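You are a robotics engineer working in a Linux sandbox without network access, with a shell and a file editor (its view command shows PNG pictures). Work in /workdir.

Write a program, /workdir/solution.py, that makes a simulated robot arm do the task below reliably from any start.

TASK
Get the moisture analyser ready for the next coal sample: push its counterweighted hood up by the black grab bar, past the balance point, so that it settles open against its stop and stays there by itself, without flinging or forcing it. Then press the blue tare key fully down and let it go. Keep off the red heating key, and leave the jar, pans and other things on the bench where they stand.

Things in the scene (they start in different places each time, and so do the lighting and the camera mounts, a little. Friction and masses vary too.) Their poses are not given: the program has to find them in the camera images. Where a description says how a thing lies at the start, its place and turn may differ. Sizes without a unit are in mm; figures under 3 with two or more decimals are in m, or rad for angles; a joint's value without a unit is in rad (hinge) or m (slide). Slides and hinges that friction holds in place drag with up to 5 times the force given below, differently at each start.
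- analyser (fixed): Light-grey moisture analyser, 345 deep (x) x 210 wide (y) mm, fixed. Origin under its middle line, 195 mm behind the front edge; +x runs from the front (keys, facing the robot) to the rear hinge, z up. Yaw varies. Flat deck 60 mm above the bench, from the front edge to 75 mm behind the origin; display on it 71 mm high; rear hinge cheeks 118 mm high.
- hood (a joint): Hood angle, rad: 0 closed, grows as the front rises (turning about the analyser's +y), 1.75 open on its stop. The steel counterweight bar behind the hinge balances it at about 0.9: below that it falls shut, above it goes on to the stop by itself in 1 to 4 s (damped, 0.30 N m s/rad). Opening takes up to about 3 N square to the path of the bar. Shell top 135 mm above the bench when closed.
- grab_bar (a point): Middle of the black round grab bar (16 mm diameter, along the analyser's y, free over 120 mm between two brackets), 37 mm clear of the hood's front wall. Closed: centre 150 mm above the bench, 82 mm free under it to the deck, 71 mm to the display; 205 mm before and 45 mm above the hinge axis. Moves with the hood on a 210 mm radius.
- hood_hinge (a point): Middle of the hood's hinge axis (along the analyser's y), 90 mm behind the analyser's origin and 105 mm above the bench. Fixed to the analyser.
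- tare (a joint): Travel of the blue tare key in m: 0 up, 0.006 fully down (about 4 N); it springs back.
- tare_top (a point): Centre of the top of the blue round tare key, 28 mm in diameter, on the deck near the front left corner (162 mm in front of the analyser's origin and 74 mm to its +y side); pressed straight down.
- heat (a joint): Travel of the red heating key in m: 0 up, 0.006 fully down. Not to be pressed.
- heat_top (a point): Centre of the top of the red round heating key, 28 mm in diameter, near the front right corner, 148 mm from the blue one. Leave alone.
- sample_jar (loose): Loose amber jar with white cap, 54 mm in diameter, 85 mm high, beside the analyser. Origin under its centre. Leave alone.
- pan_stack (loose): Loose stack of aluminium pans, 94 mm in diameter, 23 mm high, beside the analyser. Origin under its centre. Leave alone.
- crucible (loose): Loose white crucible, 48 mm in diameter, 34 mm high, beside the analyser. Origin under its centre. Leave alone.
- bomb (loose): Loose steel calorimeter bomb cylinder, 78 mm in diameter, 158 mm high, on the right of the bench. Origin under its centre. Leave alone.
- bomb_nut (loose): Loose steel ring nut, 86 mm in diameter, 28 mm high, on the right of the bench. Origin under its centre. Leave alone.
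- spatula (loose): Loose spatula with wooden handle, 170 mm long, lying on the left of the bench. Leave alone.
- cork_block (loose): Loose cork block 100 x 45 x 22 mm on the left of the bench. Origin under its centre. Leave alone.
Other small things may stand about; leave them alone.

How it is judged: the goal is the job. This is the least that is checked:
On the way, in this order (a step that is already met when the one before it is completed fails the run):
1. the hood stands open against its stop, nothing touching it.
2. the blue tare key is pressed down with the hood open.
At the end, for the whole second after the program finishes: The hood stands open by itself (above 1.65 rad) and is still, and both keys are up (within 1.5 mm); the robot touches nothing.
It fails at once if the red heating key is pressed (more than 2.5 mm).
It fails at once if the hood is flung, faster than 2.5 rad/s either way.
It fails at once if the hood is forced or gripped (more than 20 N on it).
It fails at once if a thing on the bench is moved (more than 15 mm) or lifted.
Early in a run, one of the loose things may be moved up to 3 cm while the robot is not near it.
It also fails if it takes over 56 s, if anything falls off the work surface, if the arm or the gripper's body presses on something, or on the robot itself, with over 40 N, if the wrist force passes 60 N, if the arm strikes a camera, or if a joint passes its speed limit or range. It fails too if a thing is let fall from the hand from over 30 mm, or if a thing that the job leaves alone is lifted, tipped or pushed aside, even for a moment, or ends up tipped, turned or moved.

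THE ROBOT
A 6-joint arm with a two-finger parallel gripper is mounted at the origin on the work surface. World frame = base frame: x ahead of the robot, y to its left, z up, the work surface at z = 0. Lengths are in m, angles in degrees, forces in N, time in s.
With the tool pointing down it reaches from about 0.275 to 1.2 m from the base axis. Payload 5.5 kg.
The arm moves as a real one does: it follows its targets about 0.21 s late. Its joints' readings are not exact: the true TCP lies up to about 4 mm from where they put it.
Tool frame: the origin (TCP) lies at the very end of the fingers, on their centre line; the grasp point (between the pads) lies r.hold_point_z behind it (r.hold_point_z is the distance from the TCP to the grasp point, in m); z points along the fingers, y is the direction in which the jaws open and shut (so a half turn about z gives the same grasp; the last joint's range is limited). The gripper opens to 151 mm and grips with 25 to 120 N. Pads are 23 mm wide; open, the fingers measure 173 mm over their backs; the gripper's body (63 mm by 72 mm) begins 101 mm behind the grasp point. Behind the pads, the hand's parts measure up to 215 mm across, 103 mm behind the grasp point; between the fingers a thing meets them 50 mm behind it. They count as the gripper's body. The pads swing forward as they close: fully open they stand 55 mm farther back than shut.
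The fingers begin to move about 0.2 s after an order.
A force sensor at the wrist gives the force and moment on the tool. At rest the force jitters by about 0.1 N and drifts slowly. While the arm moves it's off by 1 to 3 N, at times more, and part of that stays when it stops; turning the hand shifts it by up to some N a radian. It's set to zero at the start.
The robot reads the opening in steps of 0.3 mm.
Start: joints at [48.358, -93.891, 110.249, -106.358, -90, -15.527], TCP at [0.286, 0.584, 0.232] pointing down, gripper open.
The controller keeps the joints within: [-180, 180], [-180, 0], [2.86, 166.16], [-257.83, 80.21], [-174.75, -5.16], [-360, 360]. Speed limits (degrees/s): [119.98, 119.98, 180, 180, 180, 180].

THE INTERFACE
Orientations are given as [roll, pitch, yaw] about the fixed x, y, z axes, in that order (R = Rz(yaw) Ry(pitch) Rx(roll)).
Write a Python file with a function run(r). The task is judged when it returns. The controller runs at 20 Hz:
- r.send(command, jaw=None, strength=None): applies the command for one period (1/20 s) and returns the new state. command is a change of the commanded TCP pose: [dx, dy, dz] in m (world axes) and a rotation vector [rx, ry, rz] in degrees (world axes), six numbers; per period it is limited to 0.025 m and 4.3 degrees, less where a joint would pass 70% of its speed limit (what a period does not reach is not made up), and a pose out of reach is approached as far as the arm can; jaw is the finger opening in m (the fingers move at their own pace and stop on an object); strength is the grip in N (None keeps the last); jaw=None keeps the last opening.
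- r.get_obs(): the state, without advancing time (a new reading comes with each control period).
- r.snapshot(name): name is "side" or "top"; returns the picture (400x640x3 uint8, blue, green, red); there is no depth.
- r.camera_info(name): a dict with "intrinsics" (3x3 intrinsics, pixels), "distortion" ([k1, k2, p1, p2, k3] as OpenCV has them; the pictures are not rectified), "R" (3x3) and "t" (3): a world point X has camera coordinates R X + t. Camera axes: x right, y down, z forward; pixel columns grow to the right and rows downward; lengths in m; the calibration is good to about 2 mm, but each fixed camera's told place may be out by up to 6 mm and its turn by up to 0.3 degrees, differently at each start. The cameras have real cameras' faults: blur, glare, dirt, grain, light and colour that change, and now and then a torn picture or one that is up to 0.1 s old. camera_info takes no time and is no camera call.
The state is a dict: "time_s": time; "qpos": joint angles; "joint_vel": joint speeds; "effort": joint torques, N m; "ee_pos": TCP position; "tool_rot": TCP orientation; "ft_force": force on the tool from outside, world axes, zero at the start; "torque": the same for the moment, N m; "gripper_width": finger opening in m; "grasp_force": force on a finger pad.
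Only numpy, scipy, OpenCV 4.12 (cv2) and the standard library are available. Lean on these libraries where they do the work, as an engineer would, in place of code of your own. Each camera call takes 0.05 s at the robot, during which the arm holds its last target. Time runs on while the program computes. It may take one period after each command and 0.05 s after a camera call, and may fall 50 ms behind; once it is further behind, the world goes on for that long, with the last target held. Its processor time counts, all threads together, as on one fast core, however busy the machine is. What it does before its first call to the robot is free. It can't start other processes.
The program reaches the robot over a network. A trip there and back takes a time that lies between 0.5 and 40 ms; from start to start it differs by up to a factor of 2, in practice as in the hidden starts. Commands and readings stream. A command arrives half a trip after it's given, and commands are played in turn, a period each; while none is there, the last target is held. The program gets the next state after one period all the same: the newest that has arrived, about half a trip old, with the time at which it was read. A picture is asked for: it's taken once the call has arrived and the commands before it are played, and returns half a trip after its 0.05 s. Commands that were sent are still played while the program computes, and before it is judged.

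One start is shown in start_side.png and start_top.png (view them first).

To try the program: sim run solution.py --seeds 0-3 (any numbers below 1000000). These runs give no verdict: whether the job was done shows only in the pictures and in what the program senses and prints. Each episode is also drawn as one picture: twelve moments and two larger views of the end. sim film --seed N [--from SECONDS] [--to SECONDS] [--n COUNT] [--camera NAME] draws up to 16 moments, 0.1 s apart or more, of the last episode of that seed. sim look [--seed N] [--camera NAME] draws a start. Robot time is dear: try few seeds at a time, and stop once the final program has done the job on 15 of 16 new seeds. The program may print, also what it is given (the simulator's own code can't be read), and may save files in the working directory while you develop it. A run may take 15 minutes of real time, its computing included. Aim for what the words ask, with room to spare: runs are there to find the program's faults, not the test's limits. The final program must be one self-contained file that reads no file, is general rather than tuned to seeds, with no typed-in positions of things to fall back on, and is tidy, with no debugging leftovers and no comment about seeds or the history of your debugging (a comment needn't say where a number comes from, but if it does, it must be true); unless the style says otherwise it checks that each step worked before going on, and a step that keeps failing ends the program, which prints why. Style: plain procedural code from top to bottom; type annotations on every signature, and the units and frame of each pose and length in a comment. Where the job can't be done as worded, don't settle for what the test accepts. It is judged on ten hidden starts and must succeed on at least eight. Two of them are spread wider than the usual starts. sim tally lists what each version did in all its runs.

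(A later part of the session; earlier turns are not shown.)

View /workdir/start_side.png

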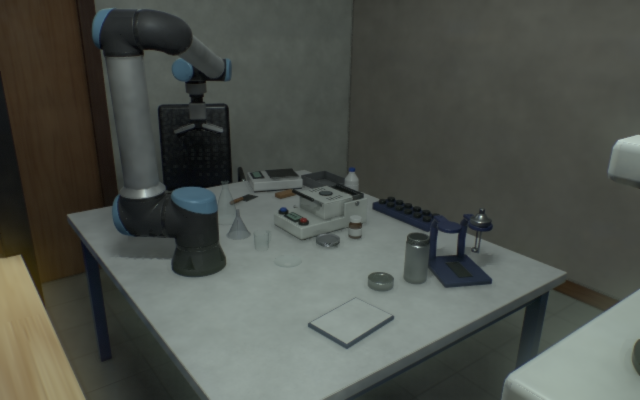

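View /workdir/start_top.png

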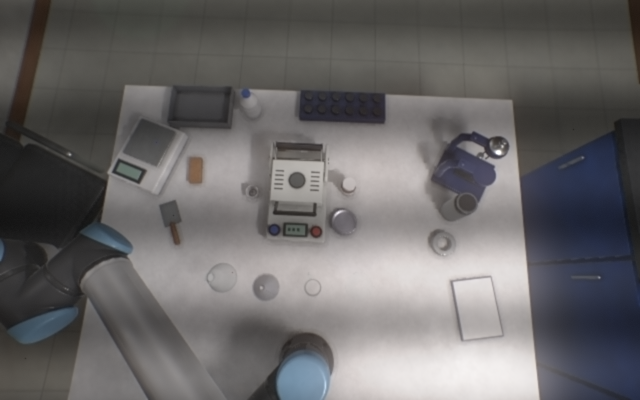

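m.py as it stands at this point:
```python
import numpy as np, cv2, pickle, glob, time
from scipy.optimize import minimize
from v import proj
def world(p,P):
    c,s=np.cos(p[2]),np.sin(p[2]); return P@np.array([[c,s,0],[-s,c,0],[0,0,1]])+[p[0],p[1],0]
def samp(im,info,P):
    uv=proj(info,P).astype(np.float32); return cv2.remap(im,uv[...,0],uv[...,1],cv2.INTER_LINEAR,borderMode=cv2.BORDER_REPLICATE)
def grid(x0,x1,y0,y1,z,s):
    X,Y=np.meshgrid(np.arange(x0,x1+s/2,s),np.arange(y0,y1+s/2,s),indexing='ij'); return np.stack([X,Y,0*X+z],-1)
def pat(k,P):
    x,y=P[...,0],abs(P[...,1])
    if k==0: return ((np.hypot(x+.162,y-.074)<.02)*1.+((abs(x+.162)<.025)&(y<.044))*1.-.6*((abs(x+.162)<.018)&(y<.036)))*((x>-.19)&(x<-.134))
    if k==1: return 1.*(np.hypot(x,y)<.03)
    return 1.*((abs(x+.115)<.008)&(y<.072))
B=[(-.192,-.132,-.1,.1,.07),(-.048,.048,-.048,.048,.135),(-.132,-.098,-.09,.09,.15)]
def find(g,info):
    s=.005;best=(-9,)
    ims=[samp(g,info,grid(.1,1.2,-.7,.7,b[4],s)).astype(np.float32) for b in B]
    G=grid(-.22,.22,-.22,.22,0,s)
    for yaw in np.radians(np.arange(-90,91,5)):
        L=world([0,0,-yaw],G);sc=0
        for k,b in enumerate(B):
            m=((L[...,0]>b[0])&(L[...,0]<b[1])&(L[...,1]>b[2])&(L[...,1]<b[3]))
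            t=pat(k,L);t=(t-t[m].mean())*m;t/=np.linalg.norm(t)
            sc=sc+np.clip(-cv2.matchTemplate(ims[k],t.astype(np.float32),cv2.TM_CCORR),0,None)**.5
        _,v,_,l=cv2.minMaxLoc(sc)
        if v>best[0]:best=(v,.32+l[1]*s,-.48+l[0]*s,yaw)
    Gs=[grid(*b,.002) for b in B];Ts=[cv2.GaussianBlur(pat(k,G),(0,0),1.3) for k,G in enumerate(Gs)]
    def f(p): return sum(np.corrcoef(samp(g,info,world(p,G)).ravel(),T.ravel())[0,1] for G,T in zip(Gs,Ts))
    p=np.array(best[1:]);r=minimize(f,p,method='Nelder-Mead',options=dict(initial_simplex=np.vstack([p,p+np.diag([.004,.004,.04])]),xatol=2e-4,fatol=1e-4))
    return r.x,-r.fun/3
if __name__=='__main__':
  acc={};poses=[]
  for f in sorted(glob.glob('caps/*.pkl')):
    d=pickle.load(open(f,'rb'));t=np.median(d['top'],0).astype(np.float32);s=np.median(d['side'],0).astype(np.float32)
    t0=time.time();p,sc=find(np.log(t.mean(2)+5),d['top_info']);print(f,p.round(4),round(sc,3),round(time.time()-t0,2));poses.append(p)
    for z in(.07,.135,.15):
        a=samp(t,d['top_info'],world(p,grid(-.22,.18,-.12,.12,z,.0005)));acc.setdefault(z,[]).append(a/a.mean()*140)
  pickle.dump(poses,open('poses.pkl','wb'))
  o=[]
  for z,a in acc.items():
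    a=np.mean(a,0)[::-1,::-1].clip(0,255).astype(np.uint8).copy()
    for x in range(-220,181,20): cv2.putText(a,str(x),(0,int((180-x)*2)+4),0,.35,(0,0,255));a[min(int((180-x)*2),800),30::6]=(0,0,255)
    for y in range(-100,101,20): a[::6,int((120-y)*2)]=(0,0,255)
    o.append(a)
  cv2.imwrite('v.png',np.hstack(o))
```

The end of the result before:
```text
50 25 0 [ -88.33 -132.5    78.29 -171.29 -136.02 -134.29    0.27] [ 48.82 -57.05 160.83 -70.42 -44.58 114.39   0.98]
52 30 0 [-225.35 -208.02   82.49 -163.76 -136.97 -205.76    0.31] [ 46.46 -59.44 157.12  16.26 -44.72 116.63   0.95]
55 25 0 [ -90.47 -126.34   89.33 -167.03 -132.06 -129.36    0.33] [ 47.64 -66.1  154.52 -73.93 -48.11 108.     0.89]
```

```bash
cd /workdir; cat > solution.py <<'E'
"""Open the moisture analyser's hood by its grab bar, then press the tare key.

Lengths are in m, angles in rad, forces in N and times in s unless a comment says otherwise.
World frame: the robot's base. Analyser frame: origin on the bench, x to the hinge, z up.
"Analyser pose" is always (x [m], y [m], yaw [rad]) of the analyser frame in the world frame.
"""
from typing import Any

import cv2
import numpy as np
from scipy.optimize import minimize
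from scipy.spatial.transform import Rotation, Slerp

Pose = tuple[np.ndarray, Rotation]  # TCP position [m] and tool orientation, world frame

PERIOD = 0.05  # s, one control period
UP = np.array([0.0, 0.0, 1.0])  # unit vector, world and analyser frames

# The analyser (m, analyser frame, hood shut).
HINGE = np.array([0.090, 0.0, 0.105])
BAR = np.array([-0.115, 0.0, 0.150])
BAR_RADIUS = 0.008
BAR_HALF_LENGTH = 0.072
TARE = np.array([-0.162, 0.074, 0.075])  # centre of the key's top
KEY_TRAVEL = 0.006
# Flat patches that are matched in the top picture: (x from, x to, half width in y, height).
PATCHES = {
    "panel": (-0.192, -0.130, 0.100, 0.070),
    "lid": (-0.046, 0.050, 0.048, 0.135),
    "bar": (-0.132, -0.098, 0.090, 0.150),
}
MIN_MATCH = 0.6  # mean correlation of the patches that counts as found

# The hand, fingers shut (m, tool frame).
FINGER_HALF_WIDTH = 0.0115  # along x
WRIST_BEHIND_TCP = 0.40  # along -z

# Lifting the hood.
START_PITCH, END_PITCH = np.radians([53.0, 85.0])  # fingers below the horizontal
SLEW = np.radians(28.0)  # sideways lean of the hand, keeps the wrist away from the base
START_REACH, END_REACH = 0.031, 0.020  # m along the fingers, fingertips past the bar
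ENTRY_ANGLE = -0.12  # hood angle whose pushing pose leaves a gap under the shut bar
RELEASE_ANGLE = 1.30  # hood angle well past the balance point
LIFT_RATE = 0.40  # rad/s, mean
LIFT_FORCE_LIMIT = 12.0
ENTRY_LENGTH = 0.07  # m along the fingers, straight run in under the bar

TRAVEL_HEIGHT = 0.30  # m, world z of the TCP on the way to and from the analyser
BUMP_FORCE = 12.0  # a free move stops at this change of force
ATTEMPTS = 2


class StepFailed(Exception):
    """A step did not work; the message says why."""


# ---------------------------------------------------------------- geometry and vision

def to_world(analyser: np.ndarray, points: np.ndarray) -> np.ndarray:
    """Points [m] of shape (..., 3) from the analyser frame into the world frame."""
    turn = Rotation.from_euler("z", analyser[2]).as_matrix()
    return points @ turn.T + [analyser[0], analyser[1], 0.0]


def plane_grid(x_from: float, x_to: float, half_width: float, z: float, step: float) -> np.ndarray:
    """Level grid of points [m, caller's frame]; rows run along x and columns along y."""
    x, y = np.meshgrid(np.arange(x_from, x_to + step / 2, step),
                       np.arange(-half_width, half_width + step / 2, step), indexing="ij")
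    return np.stack([x, y, np.full_like(x, z)], axis=-1)


def take_picture(r: Any, name: str) -> np.ndarray:
    """Log brightness of the median of three pictures, which drops a torn one."""
    frames = [cv2.cvtColor(r.snapshot(name), cv2.COLOR_BGR2GRAY) for _ in range(3)]
    return np.log(np.median(frames, axis=0).astype(np.float32) + 5.0)


def sample(picture: np.ndarray, camera: dict, points: np.ndarray) -> np.ndarray:
    """Picture values at a (rows, columns, 3) array of points [m, world frame]."""
    pixels, _ = cv2.projectPoints(points.reshape(-1, 3), cv2.Rodrigues(camera["R"])[0], camera["t"],
                                  camera["intrinsics"], camera["distortion"])
    pixels = pixels.reshape(*points.shape[:2], 2).astype(np.float32)
    return cv2.remap(picture, pixels, None, cv2.INTER_LINEAR, borderMode=cv2.BORDER_REPLICATE)


def darkness(patch: str, points: np.ndarray) -> np.ndarray:
    """Expected darkness (0 to 1) of a patch at points [m, analyser frame]."""
    x, y = points[..., 0], np.abs(points[..., 1])
    if patch == "panel":
        keys = np.hypot(x - TARE[0], y - TARE[1]) < 0.021
        display = (np.abs(x + 0.1605) < 0.024) & (y < 0.042)
        screen = (np.abs(x + 0.1605) < 0.017) & (y < 0.035)
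        return 1.0 * (keys | display) - 0.6 * screen
    if patch == "lid":
        return 1.0 * (np.hypot(x - 0.0025, y) < 0.029)  # the round window
    return 1.0 * ((np.abs(x - BAR[0]) < BAR_RADIUS) & (y < BAR_HALF_LENGTH))


def search_analyser(picture: np.ndarray, camera: dict) -> np.ndarray:
    """Rough analyser pose: match the patches, at every yaw, over the bench ahead of the robot."""
    step, half = 0.006, 0.228  # m: grid step and half size of a template
    bench = {name: plane_grid(0.12, 1.20, 0.72, box[3], step) for name, box in PATCHES.items()}
    views = {name: sample(picture, camera, points) for name, points in bench.items()}
    offsets = plane_grid(-half, half, half, 0.0, step)  # m, world axes, from the analyser's origin
    best_score, best = -np.inf, np.zeros(3)
    for yaw in np.radians(np.arange(-84, 85, 6)):
        local = to_world(np.array([0.0, 0.0, -yaw]), offsets)  # m, analyser frame
        score = 0.0
        for name, (x_from, x_to, half_width, _) in PATCHES.items():
            inside = (local[..., 0] > x_from) & (local[..., 0] < x_to) & (np.abs(local[..., 1]) < half_width)
            template = -darkness(name, local)
            template = ((template - template[inside].mean()) * inside).astype(np.float32)
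            response = cv2.matchTemplate(views[name], template / np.linalg.norm(template), cv2.TM_CCORR)
            score = score + np.sqrt(np.maximum(response, 0.0))  # the root favours a match of all patches
        _, peak, _, (column, row) = cv2.minMaxLoc(score)
        if peak > best_score:
            best_score, best = peak, np.append(bench["panel"][row, column, :2] + half, yaw)
    return best


def refine_analyser(picture: np.ndarray, camera: dict, rough: np.ndarray) -> tuple[np.ndarray, float]:
    """Analyser pose that correlates best with the picture, and that correlation."""
    grids = {name: plane_grid(*box, 0.002) for name, box in PATCHES.items()}
    templates = {name: cv2.GaussianBlur(darkness(name, grid), (0, 0), 1.3) for name, grid in grids.items()}

    def mismatch(analyser: np.ndarray) -> float:
        return np.mean([np.corrcoef(sample(picture, camera, to_world(analyser, grid)).ravel(),
                                    templates[name].ravel())[0, 1] for name, grid in grids.items()])

    simplex = np.vstack([rough, rough + np.diag([0.004, 0.004, 0.04])])
    fit = minimize(mismatch, rough, method="Nelder-Mead",
                   options={"initial_simplex": simplex, "xatol": 5e-4, "fatol": 1e-3, "maxfev": 150})
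    return fit.x, -fit.fun


def find_analyser(r: Any) -> np.ndarray:
    """Analyser pose from the top camera; the hood must be shut."""
    camera = r.camera_info("top")
    for _ in range(ATTEMPTS + 1):
        picture = take_picture(r, "top")
        analyser, match = refine_analyser(picture, camera, search_analyser(picture, camera))
        if match > MIN_MATCH:
            print(f"analyser at x {analyser[0]:.3f} m, y {analyser[1]:.3f} m, "
                  f"yaw {np.degrees(analyser[2]):.1f} deg (match {match:.2f})")
            return analyser
    raise StepFailed(f"the analyser was not recognised (match {match:.2f})")


# ---------------------------------------------------------------- motion

def hold(r: Any, seconds: float) -> np.ndarray:
    """Keep the last target; returns the mean force [N, world axes] over the last 0.2 s."""
    forces = [r.send(np.zeros(6))["ft_force"] for _ in range(round(seconds / PERIOD))]
    return np.mean(forces[-4:], axis=0)


def current_pose(r: Any) -> Pose:
    state = r.get_obs()
    return np.array(state["ee_pos"]), Rotation.from_euler("xyz", state["tool_rot"], degrees=True)


def ease(seconds: float) -> np.ndarray:
    """Progress from 0 to 1, one value per period, with a smooth start and stop."""
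    return (1.0 - np.cos(np.linspace(0.0, np.pi, int(seconds / PERIOD) + 2)[1:])) / 2.0


def follow(r: Any, path: list[Pose], force_limit: float) -> None:
    """Stream a path, one pose per period, from rest to rest; stop if the force changes too much."""
    rest_force = np.array(r.get_obs()["ft_force"])
    position, rotation = current_pose(r)
    for next_position, next_rotation in path:
        turn = (next_rotation * rotation.inv()).as_rotvec(degrees=True)
        state = r.send(np.concatenate([next_position - position, turn]))
        position, rotation = next_position, next_rotation
        force = np.linalg.norm(state["ft_force"] - rest_force)
        if force > force_limit:
            r.send(np.concatenate([state["ee_pos"] - position, np.zeros(3)]))
            hold(r, 0.5)
            raise StepFailed(f"the hand met {force:.0f} N at {np.round(state['ee_pos'], 3)} m")
    hold(r, 0.4)


def move(r: Any, goal: Pose, speed: float = 0.20) -> None:
    """Straight move at a mean speed [m/s], checked on arrival."""
    for _ in range(ATTEMPTS):
        position, rotation = current_pose(r)
        seconds = max(np.linalg.norm(goal[0] - position) / speed, (goal[1] * rotation.inv()).magnitude() / 0.6, 0.4)
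        turn = Slerp([0.0, 1.0], Rotation.concatenate([rotation, goal[1]]))
        follow(r, [(position + s * (goal[0] - position), turn(s)) for s in ease(seconds)], BUMP_FORCE)
        position, rotation = current_pose(r)
        if np.linalg.norm(goal[0] - position) < 0.003 and (goal[1] * rotation.inv()).magnitude() < 0.02:
            return
    raise StepFailed(f"the arm did not reach {np.round(goal[0], 3)} m")


def hand_rotation(analyser: np.ndarray, pitch: float = np.pi / 2, slew: float = 0.0) -> Rotation:
    """Tool orientation (world frame): fingers toward the hinge, `pitch` below the horizontal.

    The slew turns the hand about the normal of the fingers' upper side, which stays parallel to the bar.
    """
    return Rotation.from_euler("ZYX", [analyser[2], pitch - np.pi / 2, np.pi + slew])


def at_travel_height(position: np.ndarray) -> np.ndarray:
    """The point [m, world frame] at travel height over a position [m, world frame]."""
    return np.array([position[0], position[1], TRAVEL_HEIGHT])


# ---------------------------------------------------------------- the hood

def on_hood(points: np.ndarray, angle: float) -> np.ndarray:
    """Where points of the shut hood [m, analyser frame] are at a hood angle."""
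    return HINGE + (points - HINGE) @ Rotation.from_euler("y", angle).as_matrix().T


def pushing_pose(analyser: np.ndarray, angle: float, slew: float) -> Pose:
    """Pose in which the bar rests on the side of the shut fingers at a hood angle.

    The fingers draw back a little as the hood rises, so that friction helps to lift the bar.
    """
    pitch = np.interp(angle, [0.0, RELEASE_ANGLE], [START_PITCH, END_PITCH])
    reach = np.interp(angle, [0.0, RELEASE_ANGLE / 2], [START_REACH, END_REACH])
    rotation = hand_rotation(analyser, pitch, np.interp(angle, [0.0, RELEASE_ANGLE], [slew, 0.0]))
    bar = to_world(analyser, on_hood(BAR, angle))
    return bar + rotation.apply([-BAR_RADIUS - FINGER_HALF_WIDTH, 0.0, reach]), rotation


def choose_slew(analyser: np.ndarray) -> float:
    """The lean, left or right, that puts the wrist farther from the base axis."""
    distances = []
    for slew in (-SLEW, SLEW):
        position, rotation = pushing_pose(analyser, 0.0, slew)
        distances.append(np.linalg.norm((position - rotation.apply(WRIST_BEHIND_TCP * UP))[:2]))
    return (-SLEW, SLEW)[int(np.argmax(distances))]


def lift_hood(r: Any, analyser: np.ndarray) -> None:
    """Slip the shut fingers under the bar, push it past the balance point and draw away."""
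    slew = choose_slew(analyser)
    position, rotation = pushing_pose(analyser, ENTRY_ANGLE, slew)
    entry = position - rotation.apply(ENTRY_LENGTH * UP)  # m, world frame
    move(r, (at_travel_height(entry), hand_rotation(analyser)))
    move(r, (entry, rotation), speed=0.12)
    move(r, (position, rotation), speed=0.06)
    sweep = RELEASE_ANGLE - ENTRY_ANGLE
    follow(r, [pushing_pose(analyser, ENTRY_ANGLE + s * sweep, slew) for s in ease(sweep / LIFT_RATE)],
           LIFT_FORCE_LIMIT)
    move(r, (to_world(analyser, np.array([TARE[0], 0.0, TRAVEL_HEIGHT])), hand_rotation(analyser)))


def run(r: Any) -> None:
    home = current_pose(r)
    r.send(np.zeros(6), jaw=0.0, strength=25.0)
    analyser = find_analyser(r)
    lift_hood(r, analyser)
    for n in ("top", "side"): r.snapshot(n)
    key = to_world(analyser, TARE)
    move(r, (key + 0.012 * UP, hand_rotation(analyser)), 0.12)
    f0 = hold(r, 0.4)
    for i in range(200):
        s = r.send([0, 0, -0.00015, 0, 0, 0])
        if s["ft_force"][2] - f0[2] > 8: break
    hold(r, 0.6)
    move(r, (at_travel_height(key), hand_rotation(analyser)))
    move(r, (at_travel_height(home[0]), home[1]))
    for n in ("top", "side"): take_picture(r, n)
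E
cat > mkdev.py <<'E'
import sys
src=open('solution.py').read()
open('dev.py','w').write(src+'''
_run=run
'''+(sys.argv[1] if len(sys.argv)>1 else '')+'''
class W:
    def __init__(s,r): s.r=r; s.log=[]; s.pics=[]; s.hold_point_z=r.hold_point_z
    def send(s,c,**k):
        o=s.r.send(c,**k); s.log.append((np.array(c),o)); return o
    def get_obs(s): return s.r.get_obs()
    def camera_info(s,n): return s.r.camera_info(n)
    def snapshot(s,n):
        p=s.r.snapshot(n); s.pics.append((n,s.r.get_obs()['time_s'],p)); return p
def run(r):
    import pickle
    w=W(r); info={n:r.camera_info(n) for n in('top','side')}
    k='%06d'%int(abs(info['top']['t'][0])*1e8%1e6); print('log',k)
    try: _run(w)
    finally: pickle.dump(dict(log=w.log,pics=w.pics,info=info),open('/workdir/logs/%s.pkl'%k,'wb'))
''')
E
mkdir -p logs; python3 mkdev.py; sim run dev.py --seeds 5; ls pics
```

```text
seed 5: stopped at 20.65 s: the program stopped with an error, or used up its computing time (20.65 s, 0.31 s of it while the program computed)
  peaks (forces smoothed over 0.04 s; joint_speed as a share of its limit): {'wrist_N': 22.94, 'joint_speed': 0.41}
  printed:
    Traceback (most recent call last):
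      File "/workdir/dev.py", line 282, in run
        try: _run(w)
             ~~~~^^^
      File "/workdir/dev.py", line 264, in run
        move(r, (at_travel_height(key), hand_rotation(analyser)))
        ~~~~^^^^^^^^^^^^^^^^^^^^^^^^^^^^^^^^^^^^^^^^^^^^^^^^^^^^^
      File "/workdir/dev.py", line 189, in move
        follow(r, [(position + s * (goal[0] - position), turn(s)) for s in ease(seconds)], BUMP_FORCE)
        ~~~~~~^^^^^^^^^^^^^^^^^^^^^^^^^^^^^^^^^^^^^^^^^^^^^^^^^^^^^^^^^^^^^^^^^^^^^^^^^^^^^^^^^^^^^^^^
      File "/workdir/dev.py", line 179, in follow
        raise StepFailed(f"the hand met {force:.0f} N at {np.round(state['ee_pos'], 3)} m")
    program.StepFailed: the hand met 12 N at [0.434 0.122 0.076] m
    log 335402
    analyser at x 0.599 m, y 0.053 m, yaw 1.7 deg (match 0.92)
seed 5 drawn, picture: /workdir/pics/film_21_5.png
1 run
film_21_5.png
look_2.png
```

View /workdir/pics/film_21_5.png

```bash
cd /workdir; cat > pl.py <<'E'
import pickle,sys,numpy as np
np.set_printoptions(precision=4,suppress=True,linewidth=200)
d=pickle.load(open('logs/%s.pkl'%sys.argv[1],'rb'))
t0,t1,st=float(sys.argv[2]),float(sys.argv[3]),int(sys.argv[4])
for c,o in d['log'][::st]:
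    if t0<=o['time_s']<=t1: print('%.2f'%o['time_s'],o['ee_pos'],o['ft_force'].round(1),o['torque'].round(2),o['qpos'].round(0),round(o['gripper_width'],4),round(c[2]*1e3,2))
E
python3 pl.py 335402 0 16 6; python3 pl.py 335402 16 30 2
```

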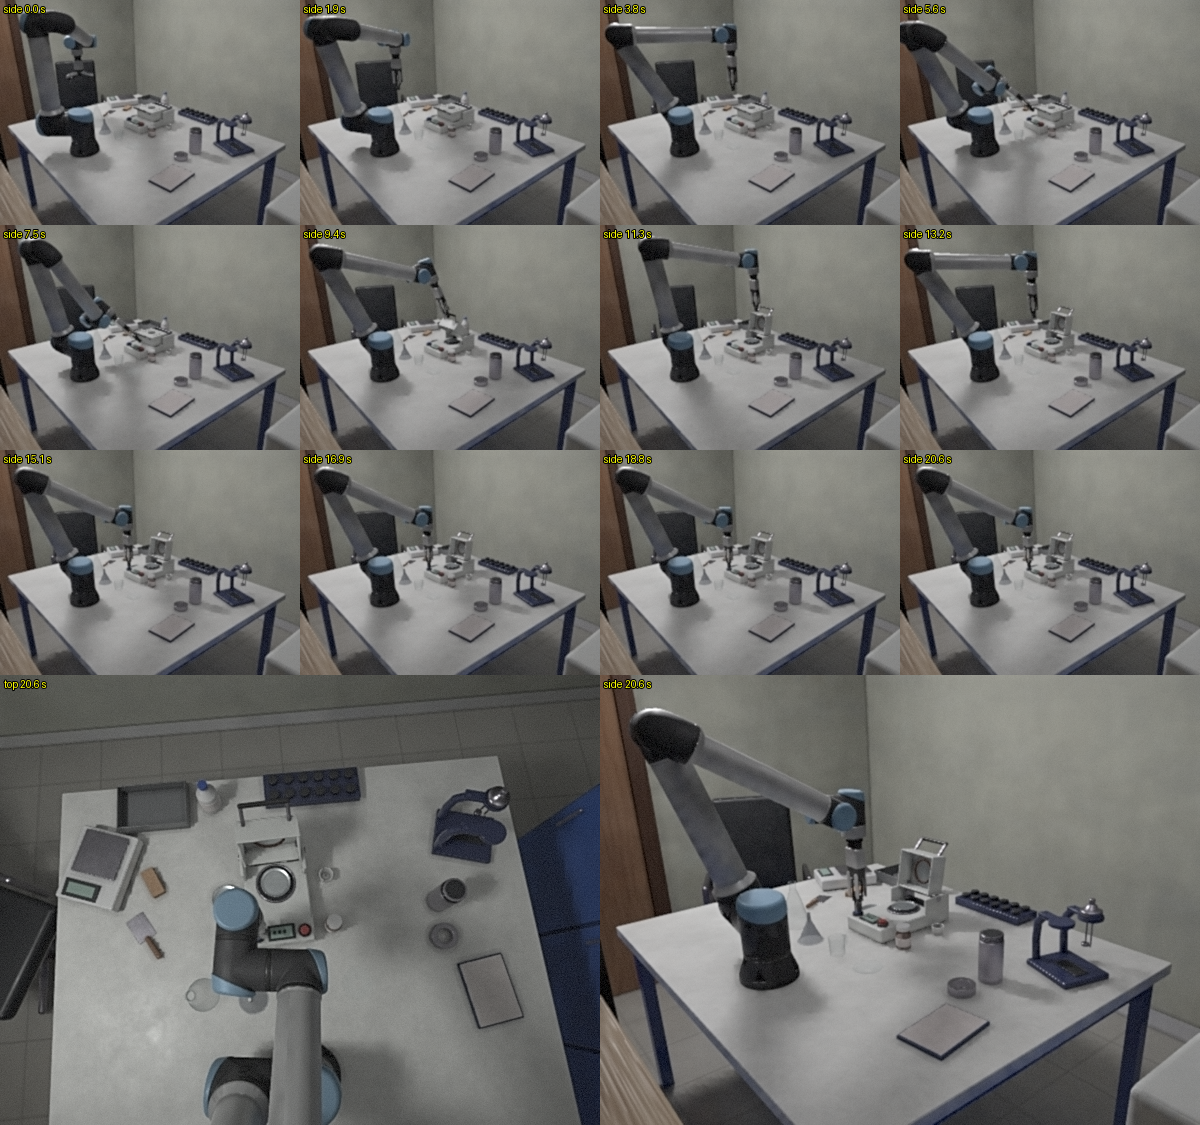

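```text
0.04 [0.2861 0.5837 0.232 ] [ 0.1 -0.1  0.2] [ 0.01  0.   -0.01] [  48.  -94.  110. -106.  -90.  -16.] 0.1509 0.0
0.86 [0.287  0.5807 0.2324] [ 0.3  0.6 -0.5] [0.08 0.03 0.01] [  48.  -94.  110. -106.  -90.  -15.] 0.0484 0.6
1.16 [0.2944 0.5567 0.2356] [-0.4  0.8  0.8] [ 0.11  0.02 -0.  ] [  46.  -96.  112. -106.  -90.  -15.] 0.0012 1.19
1.46 [0.3101 0.5065 0.2424] [ 0.8  0.  -0. ] [ 0.06  0.01 -0.01] [  41. -100.  114. -104.  -90.  -13.] 0.0 1.63
1.76 [0.3323 0.4351 0.2519] [-0.7 -0.5  0.9] [ 0.05 -0.01  0.01] [  34. -105.  117. -102.  -90.  -12.] 0.0 1.89
2.06 [0.3583 0.351  0.263 ] [1.4 0.2 0.9] [ 0.01 -0.02 -0.  ] [  24. -110.  120.  -99.  -90.  -12.] 0.0 1.93
2.36 [0.3848 0.264  0.2743] [-0.6 -0.3  0.3] [-0.03 -0.05 -0.01] [  13. -115.  121.  -97.  -90.  -13.] 0.0 1.74
2.66 [0.4087 0.1842 0.2846] [1.  0.1 0.3] [-0.05 -0.06 -0.03] [   1. -117.  121.  -94.  -90.  -14.] 0.0 1.35
2.96 [0.4275 0.1206 0.2929] [ 1.8 -1.   0.3] [-0.08 -0.09 -0.02] [  -7. -117.  121.  -93.  -90.  -16.] 0.0 0.81
3.26 [0.4391 0.0807 0.2982] [ 0.3 -0.6  1.1] [-0.1  -0.08 -0.03] [ -13. -117.  120.  -93.  -90.  -16.] 0.0 0.17
3.56 [0.4428 0.0678 0.2998] [ 0.9 -0.5  0. ] [-0.05 -0.06 -0.02] [ -14. -117.  120.  -93.  -90.  -16.] 0.0 0.0
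3.86 [0.4431 0.0667 0.2998] [ 1.1 -0.6  0.1] [-0.03 -0.09 -0.02] [ -14. -117.  120.  -93.  -90.  -16.] 0.0 -2.65
4.16 [0.4435 0.0663 0.2857] [ 1.  -0.7  0.4] [ 0.06  0.06 -0.02] [ -13. -119.  123.  -98.  -92.  -14.] -0.0 -7.73
4.46 [0.4441 0.0659 0.2435] [1.  1.2 1.3] [ 0.52  0.62 -0.02] [  -7. -124.  133. -113.  -98.   -6.] -0.0 -9.19
4.76 [0.4458 0.0658 0.1898] [-0.2  1.6 -0.2] [ 1.07  1.29 -0.01] [   4. -124.  145. -134. -110.    4.] -0.0 -6.35
5.06 [0.445  0.0663 0.1512] [-0.3  1.3 -1.2] [1.51 1.78 0.  ] [  13. -117.  153. -154. -122.   12.] -0.0 -0.54
5.36 [0.4433 0.0663 0.1414] [ 0.   0.7 -0.6] [1.48 1.75 0.01] [  16. -114.  155. -160. -126.   14.] -0.0 0.0
5.66 [0.4434 0.066  0.1407] [ 0.   0.2 -0.4] [1.48 1.74 0.02] [  16. -114.  155. -161. -126.   14.] -0.0 -1.43
5.96 [0.4491 0.0616 0.1335] [-0.4  0.6  0.4] [1.5  1.74 0.01] [  15. -112.  156. -164. -125.   13.] -0.0 -3.07
6.26 [0.4618 0.0512 0.1169] [-0.1  0.6 -0.5] [1.48 1.76 0.02] [  13. -108.  157. -170. -124.   10.] -0.0 -2.91
6.56 [0.4747 0.0404 0.0999] [ 0.2 -0.5 -0.6] [1.5  1.75 0.01] [  10. -104.  158. -177. -123.    8.] -0.0 -1.04
6.86 [0.4805 0.0354 0.0922] [ 0.1  0.5 -0.6] [1.47 1.75 0.01] [   9. -102.  158. -180. -122.    7.] -0.0 0.0
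7.16 [0.4812 0.0348 0.0914] [-0.2  0.5 -0.4] [1.49 1.77 0.02] [   9. -102.  158. -180. -122.    7.] -0.0 0.44
7.46 [0.4816 0.0348 0.0941] [ 0.1  0.1 -0.6] [ 1.5   1.77 -0.  ] [   9. -102.  158. -179. -122.    6.] -0.0 2.13
7.76 [0.4831 0.0348 0.1052] [-2.2  0.5 -2.1] [ 1.63  2.59 -0.36] [   9. -104.  157. -177. -122.    6.] -0.0 3.71
8.06 [0.4869 0.0359 0.1255] [-0.8  0.6 -2.3] [ 1.61  2.41 -0.24] [   7. -109.  155. -169. -120.    5.] -0.0 4.94
8.36 [0.4943 0.0384 0.1538] [-1.1  0.4 -1.9] [ 1.4   2.33 -0.24] [   4. -115.  151. -158. -115.    2.] -0.0 5.58
8.66 [0.5073 0.0414 0.1865] [-0.8  0.1 -2.1] [ 1.22  2.05 -0.17] [   0. -118.  145. -146. -110.   -1.] -0.0 5.52
8.96 [0.5272 0.0445 0.2197] [-0.9  0.5 -0.7] [ 0.96  1.78 -0.12] [  -3. -117.  138. -136. -104.   -5.] -0.0 4.54
9.26 [0.5534 0.0473 0.2481] [-0.8  0.  -1.1] [ 0.8   1.45 -0.04] [  -6. -114.  131. -127. -100.   -8.] 0.0 3.19
9.56 [0.583  0.0496 0.2686] [-0.1  0.3 -0. ] [0.67 1.14 0.01] [  -8. -110.  124. -120.  -96.  -10.] 0.0 2.0
9.86 [0.6116 0.0515 0.2817] [0.2 0.1 0.4] [0.41 0.76 0.  ] [ -10. -105.  118. -114.  -93.  -11.] 0.0 1.02
10.16 [0.6354 0.0531 0.2888] [ 0.4 -0.1  0.4] [ 0.17  0.41 -0.  ] [ -10. -101.  113. -110.  -91.  -12.] 0.0 0.41
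10.46 [0.6517 0.0542 0.2918] [ 0.6  0.  -0.1] [ 0.03  0.25 -0.01] [ -11.  -99.  110. -107.  -90.  -13.] 0.0 0.1
10.76 [0.6588 0.0546 0.2927] [ 1.1 -0.3  0.2] [-0.01  0.22 -0.02] [ -11.  -97.  108. -106.  -89.  -13.] 0.0 0.0
11.06 [0.6597 0.0548 0.2928] [ 0.7 -0.5  0.2] [-0.01  0.24 -0.01] [ -11.  -97.  108. -106.  -89.  -13.] 0.0 0.03
11.36 [0.6475 0.0543 0.2931] [ 2.   0.  -0.2] [-0.02  0.03 -0.02] [ -11.  -98.  109. -105.  -89.  -13.] 0.0 0.38
11.66 [0.5868 0.0522 0.2957] [1.3 0.2 0.7] [-0.01  0.07 -0.03] [ -13. -104.  113. -102.  -89.  -14.] 0.0 0.49
11.96 [0.5027 0.0495 0.2987] [-0.1 -0.3  0.2] [ 0.    0.12 -0.01] [ -15. -112.  117.  -97.  -90.  -17.] 0.0 0.28
12.26 [0.4476 0.0482 0.3001] [0.  0.1 0.4] [-0.01  0.16 -0.04] [ -17. -117.  120.  -93.  -90.  -18.] 0.0 0.0
12.56 [0.4377 0.0481 0.3001] [ 0.7 -0.2 -0.2] [-0.01 -0.04 -0.01] [ -17. -118.  120.  -92.  -90.  -19.] 0.0 0.0
12.99 [0.437  0.0489 0.2976] [ 0.4 -0.4  0.4] [-0.01 -0.07 -0.03] [ -17. -118.  120.  -93.  -90.  -19.] 0.0 -3.87
13.29 [0.4369 0.0559 0.2774] [0.4 0.2 0.3] [-0.02 -0.06 -0.04] [ -16. -118.  122.  -95.  -90.  -18.] 0.0 -7.16
13.59 [0.4366 0.0696 0.2377] [0.3 0.3 0.8] [-0.02 -0.06 -0.02] [ -14. -117.  126.  -99.  -90.  -16.] 0.0 -8.74
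13.89 [0.4362 0.0871 0.1872] [ 0.7 -0.2  0.2] [ 0.02 -0.06 -0.04] [ -12. -115.  130. -105.  -90.  -13.] -0.0 -8.2
14.19 [0.4355 0.1041 0.1383] [0.7 0.7 0.2] [ 0.02 -0.04 -0.02] [  -9. -113.  134. -111.  -90.  -11.] 0.0 -5.69
14.49 [0.4347 0.1165 0.1027] [ 0.8 -0.1 -0.4] [ 0.03 -0.05 -0.01] [  -8. -111.  137. -116.  -90.   -9.] 0.0 -1.81
14.79 [0.4343 0.1214 0.0886] [ 0.6 -0.5 -0.2] [-0.   -0.05 -0.01] [  -7. -110.  138. -118.  -90.   -9.] 0.0 0.0
15.09 [0.4344 0.122  0.0871] [ 0.6 -0.1  0.3] [ 0.01 -0.04 -0.02] [  -7. -110.  138. -118.  -90.   -9.] 0.0 0.0
15.39 [0.4344 0.122  0.087 ] [ 0.7 -0.4  0.2] [ 0.   -0.02 -0.02] [  -7. -110.  138. -118.  -90.   -9.] 0.0 0.0
15.69 [0.4344 0.122  0.0867] [ 0.9 -0.2  0.3] [-0.01 -0.04 -0.03] [  -7. -110.  138. -118.  -90.   -9.] 0.0 -0.15
15.99 [0.4344 0.122  0.0858] [ 0.6 -0.4  0.2] [ 0.02 -0.05 -0.02] [  -7. -110.  138. -119.  -90.   -9.] 0.0 -0.15
16.09 [0.4344 0.122  0.0855] [ 0.7 -0.2  0.3] [-0.01 -0.04 -0.01] [  -7. -110.  138. -119.  -90.   -9.] 0.0 -0.15
16.19 [0.4344 0.122  0.0852] [ 0.7 -0.4  0. ] [-0.01 -0.05 -0.01] [  -7. -110.  138. -119.  -90.   -9.] 0.0 -0.15
16.29 [0.4344 0.122  0.0849] [ 1.  -0.3  0. ] [-0.01 -0.05 -0.01] [  -7. -109.  138. -119.  -90.   -9.] 0.0 -0.15
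16.39 [0.4344 0.122  0.0846] [ 0.8 -0.3  0.1] [-0.01 -0.06 -0.01] [  -7. -109.  138. -119.  -90.   -9.] 0.0 -0.15
16.49 [0.4344 0.122  0.0843] [ 0.9 -0.2  0.1] [-0.01 -0.07 -0.02] [  -7. -109.  138. -119.  -90.   -9.] 0.0 -0.15
16.59 [0.4344 0.122  0.084 ] [ 0.9 -0.3 -0.1] [-0.01 -0.06 -0.02] [  -7. -109.  138. -119.  -90.   -9.] 0.0 -0.15
16.69 [0.4344 0.122  0.0837] [ 0.9 -0.1  0.1] [-0.01 -0.06 -0.03] [  -7. -109.  138. -119.  -90.   -9.] 0.0 -0.15
16.79 [0.4344 0.122  0.0834] [ 0.9 -0.3  0.5] [-0.02 -0.04 -0.01] [  -7. -109.  138. -119.  -90.   -9.] 0.0 -0.15
16.89 [0.4344 0.122  0.0831] [ 0.6 -0.4  0.2] [-0.   -0.04 -0.02] [  -7. -109.  138. -119.  -90.   -9.] 0.0 -0.15
16.99 [0.4344 0.122  0.0828] [ 0.9 -0.3  0.3] [ 0.   -0.05 -0.02] [  -7. -109.  138. -119.  -90.   -9.] 0.0 -0.15
17.09 [0.4344 0.122  0.0825] [ 0.8 -0.2  0.4] [-0.01 -0.05  0.01] [  -7. -109.  138. -119.  -90.   -9.] 0.0 -0.15
17.19 [0.4344 0.122  0.0822] [ 0.8 -0.3  0.1] [ 0.   -0.05 -0.01] [  -7. -109.  138. -119.  -90.   -9.] 0.0 -0.15
17.29 [0.4344 0.122  0.082 ] [ 0.3 -0.2  1.2] [ 0.03  0.18 -0.03] [  -7. -109.  138. -119.  -90.   -9.] 0.0 -0.15
17.39 [0.4344 0.122  0.0817] [-0.1 -0.   1.5] [ 0.02  0.21 -0.01] [  -7. -109.  138. -119.  -90.   -9.] 0.0 -0.15
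17.49 [0.4344 0.122  0.0814] [-0.  -0.2  1.5] [ 0.04  0.25 -0.01] [  -7. -109.  138. -119.  -90.   -9.] 0.0 -0.15
17.59 [0.4344 0.122  0.0811] [-0.1 -0.3  1.5] [ 0.02  0.28 -0.01] [  -7. -109.  138. -119.  -90.   -9.] 0.0 -0.15
17.69 [0.4344 0.122  0.0808] [-0.4 -0.2  1.6] [ 0.04  0.32 -0.01] [  -7. -109.  138. -119.  -90.   -9.] 0.0 -0.15
17.79 [0.4344 0.122  0.0805] [-0.3  0.   1.7] [ 0.03  0.32 -0.01] [  -7. -109.  139. -119.  -90.   -9.] 0.0 -0.15
17.89 [0.4344 0.122  0.0802] [-0.3 -0.4  1.6] [ 0.03  0.37 -0.02] [  -7. -109.  139. -119.  -90.   -9.] 0.0 -0.15
17.99 [0.4344 0.122  0.0799] [-0.1 -0.1  1.9] [ 0.03  0.38 -0.02] [  -7. -109.  139. -119.  -90.   -9.] 0.0 -0.15
18.09 [0.4344 0.122  0.0796] [-0.1 -0.4  2.3] [ 0.03  0.41 -0.01] [  -7. -109.  139. -119.  -90.   -9.] 0.0 -0.15
18.19 [0.4344 0.122  0.0793] [-0.5 -0.1  2.5] [ 0.03  0.45 -0.02] [  -7. -109.  139. -119.  -90.   -9.] 0.0 -0.15
18.29 [0.4344 0.122  0.079 ] [-0.7 -0.2  2.5] [ 0.03  0.48 -0.03] [  -7. -109.  139. -120.  -90.   -9.] 0.0 -0.15
18.39 [0.4344 0.122  0.0787] [-0.6 -0.2  2.7] [ 0.03  0.51 -0.02] [  -7. -109.  139. -120.  -90.   -9.] 0.0 -0.15
18.49 [0.4344 0.122  0.0784] [-0.6 -0.2  2.7] [ 0.03  0.55 -0.01] [  -7. -109.  139. -120.  -90.   -9.] 0.0 -0.15
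18.59 [0.4344 0.122  0.0781] [-0.5 -0.1  2.8] [ 0.05  0.58 -0.03] [  -7. -109.  139. -120.  -90.   -9.] 0.0 -0.15
18.69 [0.4344 0.122  0.0778] [-0.8 -0.   3. ] [ 0.03  0.61 -0.01] [  -7. -109.  139. -120.  -90.   -9.] 0.0 -0.15
18.79 [0.4344 0.122  0.0775] [-0.6 -0.2  3.3] [ 0.04  0.64 -0.01] [  -7. -109.  139. -120.  -90.   -9.] 0.0 -0.15
18.89 [0.4344 0.122  0.0772] [-1.1  0.   3.4] [ 0.04  0.67 -0.01] [  -7. -109.  139. -120.  -90.   -9.] 0.0 -0.15
18.99 [0.4344 0.122  0.0769] [-1.1 -0.3  3.4] [ 0.05  0.71 -0.02] [  -7. -109.  139. -120.  -90.   -9.] 0.0 -0.15
19.09 [0.4344 0.122  0.0766] [-1.1 -0.1  3.5] [ 0.04  0.74 -0.02] [  -7. -109.  139. -120.  -90.   -9.] 0.0 -0.15
19.19 [0.4344 0.122  0.0763] [-1.3 -0.1  3.7] [ 0.06  0.76 -0.02] [  -7. -109.  139. -120.  -90.   -9.] 0.0 -0.15
19.29 [0.4345 0.122  0.0761] [-1.7 -0.2  5.1] [ 0.07  0.94 -0.03] [  -7. -109.  139. -120.  -90.   -9.] 0.0 -0.15
19.39 [0.4345 0.122  0.0759] [-5.5  0.1 11.9] [ 0.15  2.49 -0.02] [  -7. -109.  139. -120.  -90.   -9.] 0.0 0.0
19.49 [0.4346 0.122  0.0758] [-8.3  0.2 16.7] [ 0.21  3.59 -0.01] [  -7. -109.  139. -120.  -90.   -9.] 0.0 0.0
19.59 [0.4346 0.122  0.0757] [-9.4  0.4 19. ] [ 0.23  4.14 -0.  ] [  -7. -109.  139. -120.  -90.   -9.] 0.0 0.0
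19.69 [0.4346 0.122  0.0757] [-10.1   0.2  19.8] [ 0.22  4.35 -0.03] [  -7. -109.  139. -120.  -90.   -9.] 0.0 0.0
19.79 [0.4346 0.122  0.0757] [-10.3   0.2  20.2] [ 0.23  4.44 -0.03] [  -7. -109.  139. -120.  -90.   -9.] 0.0 0.0
19.89 [0.4346 0.122  0.0757] [-10.2   0.3  20.1] [ 0.24  4.47 -0.02] [  -7. -109.  139. -120.  -90.   -9.] 0.0 0.0
19.99 [0.4346 0.122  0.0757] [-10.3   0.1  20.3] [ 0.23  4.49 -0.04] [  -7. -109.  139. -120.  -90.   -9.] 0.0 1.04
20.09 [0.4345 0.122  0.076 ] [-5.1 -0.2  8.9] [ 0.14  2.33 -0.02] [  -7. -109.  139. -120.  -90.   -9.] 0.0 5.13
20.19 [0.4345 0.122  0.0781] [-1.1 -0.3  4.2] [ 0.05  0.72 -0.04] [  -7. -109.  139. -120.  -90.   -9.] 0.0 0.0
20.29 [0.4346 0.122  0.0777] [ 0.3 -0.1  2.8] [ 0.04  0.1  -0.02] [  -7. -109.  139. -120.  -90.   -9.] 0.0 0.0
20.39 [0.4346 0.122  0.0767] [ 1.  -0.2  3.6] [ 0.04 -0.04 -0.02] [  -7. -109.  139. -120.  -90.   -9.] 0.0 0.0
20.49 [0.4346 0.122  0.0761] [ 0.9 -0.2  3.8] [ 0.04 -0.02 -0.02] [  -7. -109.  139. -120.  -90.   -9.] 0.0 0.0
20.59 [0.4346 0.122  0.0759] [-1.7 -0.   8.8] [ 0.1   1.06 -0.03] [  -7. -109.  139. -120.  -90.   -9.] 0.0 0.0
```

```bash
cd /workdir; python3 - <<'E'
s=open('solution.py').read()
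s=s.replace("from scipy.optimize","from scipy.ndimage import median_filter\nfrom scipy.optimize")
s=s.replace("0.074, 0.075])","0.074, 0.080])")
s=s.replace('''TRAVEL_HEIGHT = 0.30 ''','''# Pressing the key.
KEY_CLEARANCE = 0.010  # m over the key's top, where the slow stroke starts
KEY_OVERRUN = 0.007  # m below the key's expected stop, where the stroke gives up
PRESS_SPEED, RELEASE_SPEED = 0.0025, 0.006  # m/s
TOUCH_FORCE = 0.6  # the key's spring is felt
STOP_FORCE = 7.0  # more than the spring can give
STROKE_TOLERANCE = 0.0012  # m, on the measured travel

TRAVEL_HEIGHT = 0.30 ''')
s=s.replace('''ATTEMPTS = 2
''','''VIEW_X, VIEW_LEFT = 0.35, 0.15  # m: TCP's world x, and y from the analyser, clear of both cameras' views
ATTEMPTS = 2
''')
a=s.index("def follow(");b=s.index("def move(")
s=s[:a]+'''def step_to(r: Any, last: Pose, pose: Pose) -> dict:
    """Command the change from the last commanded pose to the next; returns the new state."""
    return r.send(np.concatenate([pose[0] - last[0], (pose[1] * last[1].inv()).as_rotvec(degrees=True)]))


def follow(r: Any, path: list[Pose], force_limit: float) -> None:
    """Stream a path, one pose per period. If the force changes too much, retrace it and fail."""
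    rest_force = np.array(r.get_obs()["ft_force"])
    path = [current_pose(r)] + path
    for index in range(1, len(path)):
        state = step_to(r, path[index - 1], path[index])
        force = np.linalg.norm(state["ft_force"] - rest_force)
        if force > force_limit:
            for back in range(index, 0, -1):
                step_to(r, path[back], path[back - 1])
            hold(r, 0.4)
            raise StepFailed(f"the hand met {force:.0f} N at {np.round(state['ee_pos'], 3)} m")
    hold(r, 0.4)


'''+s[b:]
a=s.index("def lift_hood(")
s=s[:a]+'''def lift_hood(r: Any, analyser: np.ndarray) -> None:
    """Slip the shut fingers under the bar, push it past the balance point and draw away."""
    slew = choose_slew(analyser)
    under_bar, rotation = pushing_pose(analyser, ENTRY_ANGLE, slew)  # m, world frame
    entry = under_bar - rotation.apply(ENTRY_LENGTH * UP)  # m, world frame
    approach = [((at_travel_height(entry), hand_rotation(analyser)), 0.20),  # (pose, m/s)
                ((entry, rotation), 0.12),
                ((under_bar, rotation), 0.06)]
    sweep = RELEASE_ANGLE - ENTRY_ANGLE
    arc = [pushing_pose(analyser, ENTRY_ANGLE + s * sweep, slew) for s in ease(sweep / LIFT_RATE)]
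    reached = []
    try:
        for pose, speed in approach:
            move(r, pose, speed)
            reached.append(pose)
        follow(r, arc, LIFT_FORCE_LIMIT)
    except StepFailed:
        for pose in reversed(reached[:2]):
            move(r, pose, 0.12)
        raise
    move(r, (to_world(analyser, np.array([BAR[0], 0.0, TRAVEL_HEIGHT])), hand_rotation(analyser)))


# ---------------------------------------------------------------- the key

def stroke(r: Any, speed: float, end_height: float, rest_force: float) -> tuple[np.ndarray, np.ndarray]:
    """Creep up or down [m/s, up positive] to a TCP height [m, world z]; going down, stop on STOP_FORCE.

    Returns the heights passed [m, world z] and the upward force at each [N, over rest_force].
    """
    heights, forces = [], []
    for _ in range(max(1, round((end_height - current_pose(r)[0][2]) / (speed * PERIOD)))):
        state = r.send(np.array([0.0, 0.0, speed * PERIOD, 0.0, 0.0, 0.0]))
        heights.append(state["ee_pos"][2])
        forces.append(state["ft_force"][2] - rest_force)
        if speed < 0.0 and forces[-1] > STOP_FORCE:
            break
    return np.array(heights), np.array(forces)


def spring_top(heights: np.ndarray, forces: np.ndarray) -> float:
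    """Lowest height [m, world z] of a stroke at which the key's spring is not felt."""
    free = median_filter(forces, size=5, mode="nearest") < TOUCH_FORCE
    return heights[free].min(initial=heights.max())


def press_tare(r: Any, analyser: np.ndarray) -> None:
    """Press the tare key onto its stop and let it go; its travel is measured by feel, both ways."""
    key = to_world(analyser, TARE)  # m, world frame
    rotation = hand_rotation(analyser)
    move(r, (at_travel_height(key), rotation))
    move(r, (key + KEY_CLEARANCE * UP, rotation), 0.12)
    rest_force = hold(r, 0.4)[2]
    heights, forces = stroke(r, -PRESS_SPEED, key[2] - KEY_TRAVEL - KEY_OVERRUN, rest_force)
    bottom = heights[-1]  # m, world z
    hold(r, 0.3)
    rise = spring_top(*stroke(r, RELEASE_SPEED, bottom + KEY_TRAVEL + 0.004, rest_force)) - bottom  # m
    travel = spring_top(heights, forces) - bottom  # m
    hold(r, 0.3)
    move(r, (at_travel_height(key), rotation))
    print(f"tare key: {travel * 1e3:.1f} mm down, {rise * 1e3:.1f} mm back up, stop at {bottom:.4f}")
    if forces[-1] <= STOP_FORCE:
        raise StepFailed("no stop was felt under the fingers")


def run(r: Any) -> None:
    r.send(np.zeros(6), jaw=0.0, strength=25.0)
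    take_picture(r, "side")
    analyser = find_analyser(r)
    lift_hood(r, analyser)
    view = (np.array([VIEW_X, analyser[1] + VIEW_LEFT, TRAVEL_HEIGHT]), hand_rotation(analyser))
    move(r, view)
    for n in ("top", "side"): take_picture(r, n)
    press_tare(r, analyser)
    move(r, view)
    for n in ("top", "side"): take_picture(r, n)
'''
open('solution.py','w').write(s)
E
python3 mkdev.py; sim run dev.py --seeds 1-2;  sim run dev.py --seeds 4; sim run dev.py --seeds 10
```

```text
seed 1: ran (31.79 s, 0.33 s of it while the program computed)
  peaks (forces smoothed over 0.04 s; joint_speed as a share of its limit): {'wrist_N': 19.67, 'joint_speed': 0.35}
  printed:
    log 405159
    analyser at x 0.639 m, y 0.151 m, yaw 29.7 deg (match 0.89)
    tare key: 6.3 mm down, 6.4 mm back up, stop at 0.0760
seed 2: ran (31.38 s, 0.24 s of it while the program computed)
  peaks (forces smoothed over 0.04 s; joint_speed as a share of its limit): {'wrist_N': 17.03, 'joint_speed': 0.33}
  printed:
    log 990476
    analyser at x 0.580 m, y -0.171 m, yaw -47.8 deg (match 0.91)
    tare key: 6.2 mm down, 6.3 mm back up, stop at 0.0762
seed 1 drawn, picture: /workdir/pics/film_23_1.png
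seed 2 drawn, picture: /workdir/pics/film_23_2.png
2 run
seed 4: ran (31.67 s, 0.17 s of it while the program computed)
  peaks (forces smoothed over 0.04 s; joint_speed as a share of its limit): {'wrist_N': 17.68, 'joint_speed': 0.3}
  printed:
    log 740925
    analyser at x 0.658 m, y -0.039 m, yaw -35.1 deg (match 0.90)
    tare key: 6.2 mm down, 6.3 mm back up, stop at 0.0764
seed 4 drawn, picture: /workdir/pics/film_24_4.png
1 run
seed 10: ran (31.77 s, 0.18 s of it while the program computed)
  peaks (forces smoothed over 0.04 s; joint_speed as a share of its limit): {'wrist_N': 20.18, 'joint_speed': 0.43}
  printed:
    log 939380
    analyser at x 0.657 m, y -0.103 m, yaw -12.5 deg (match 0.93)
    tare key: 6.3 mm down, 6.3 mm back up, stop at 0.0762
seed 10 drawn, picture: /workdir/pics/film_25_10.png
1 run
```

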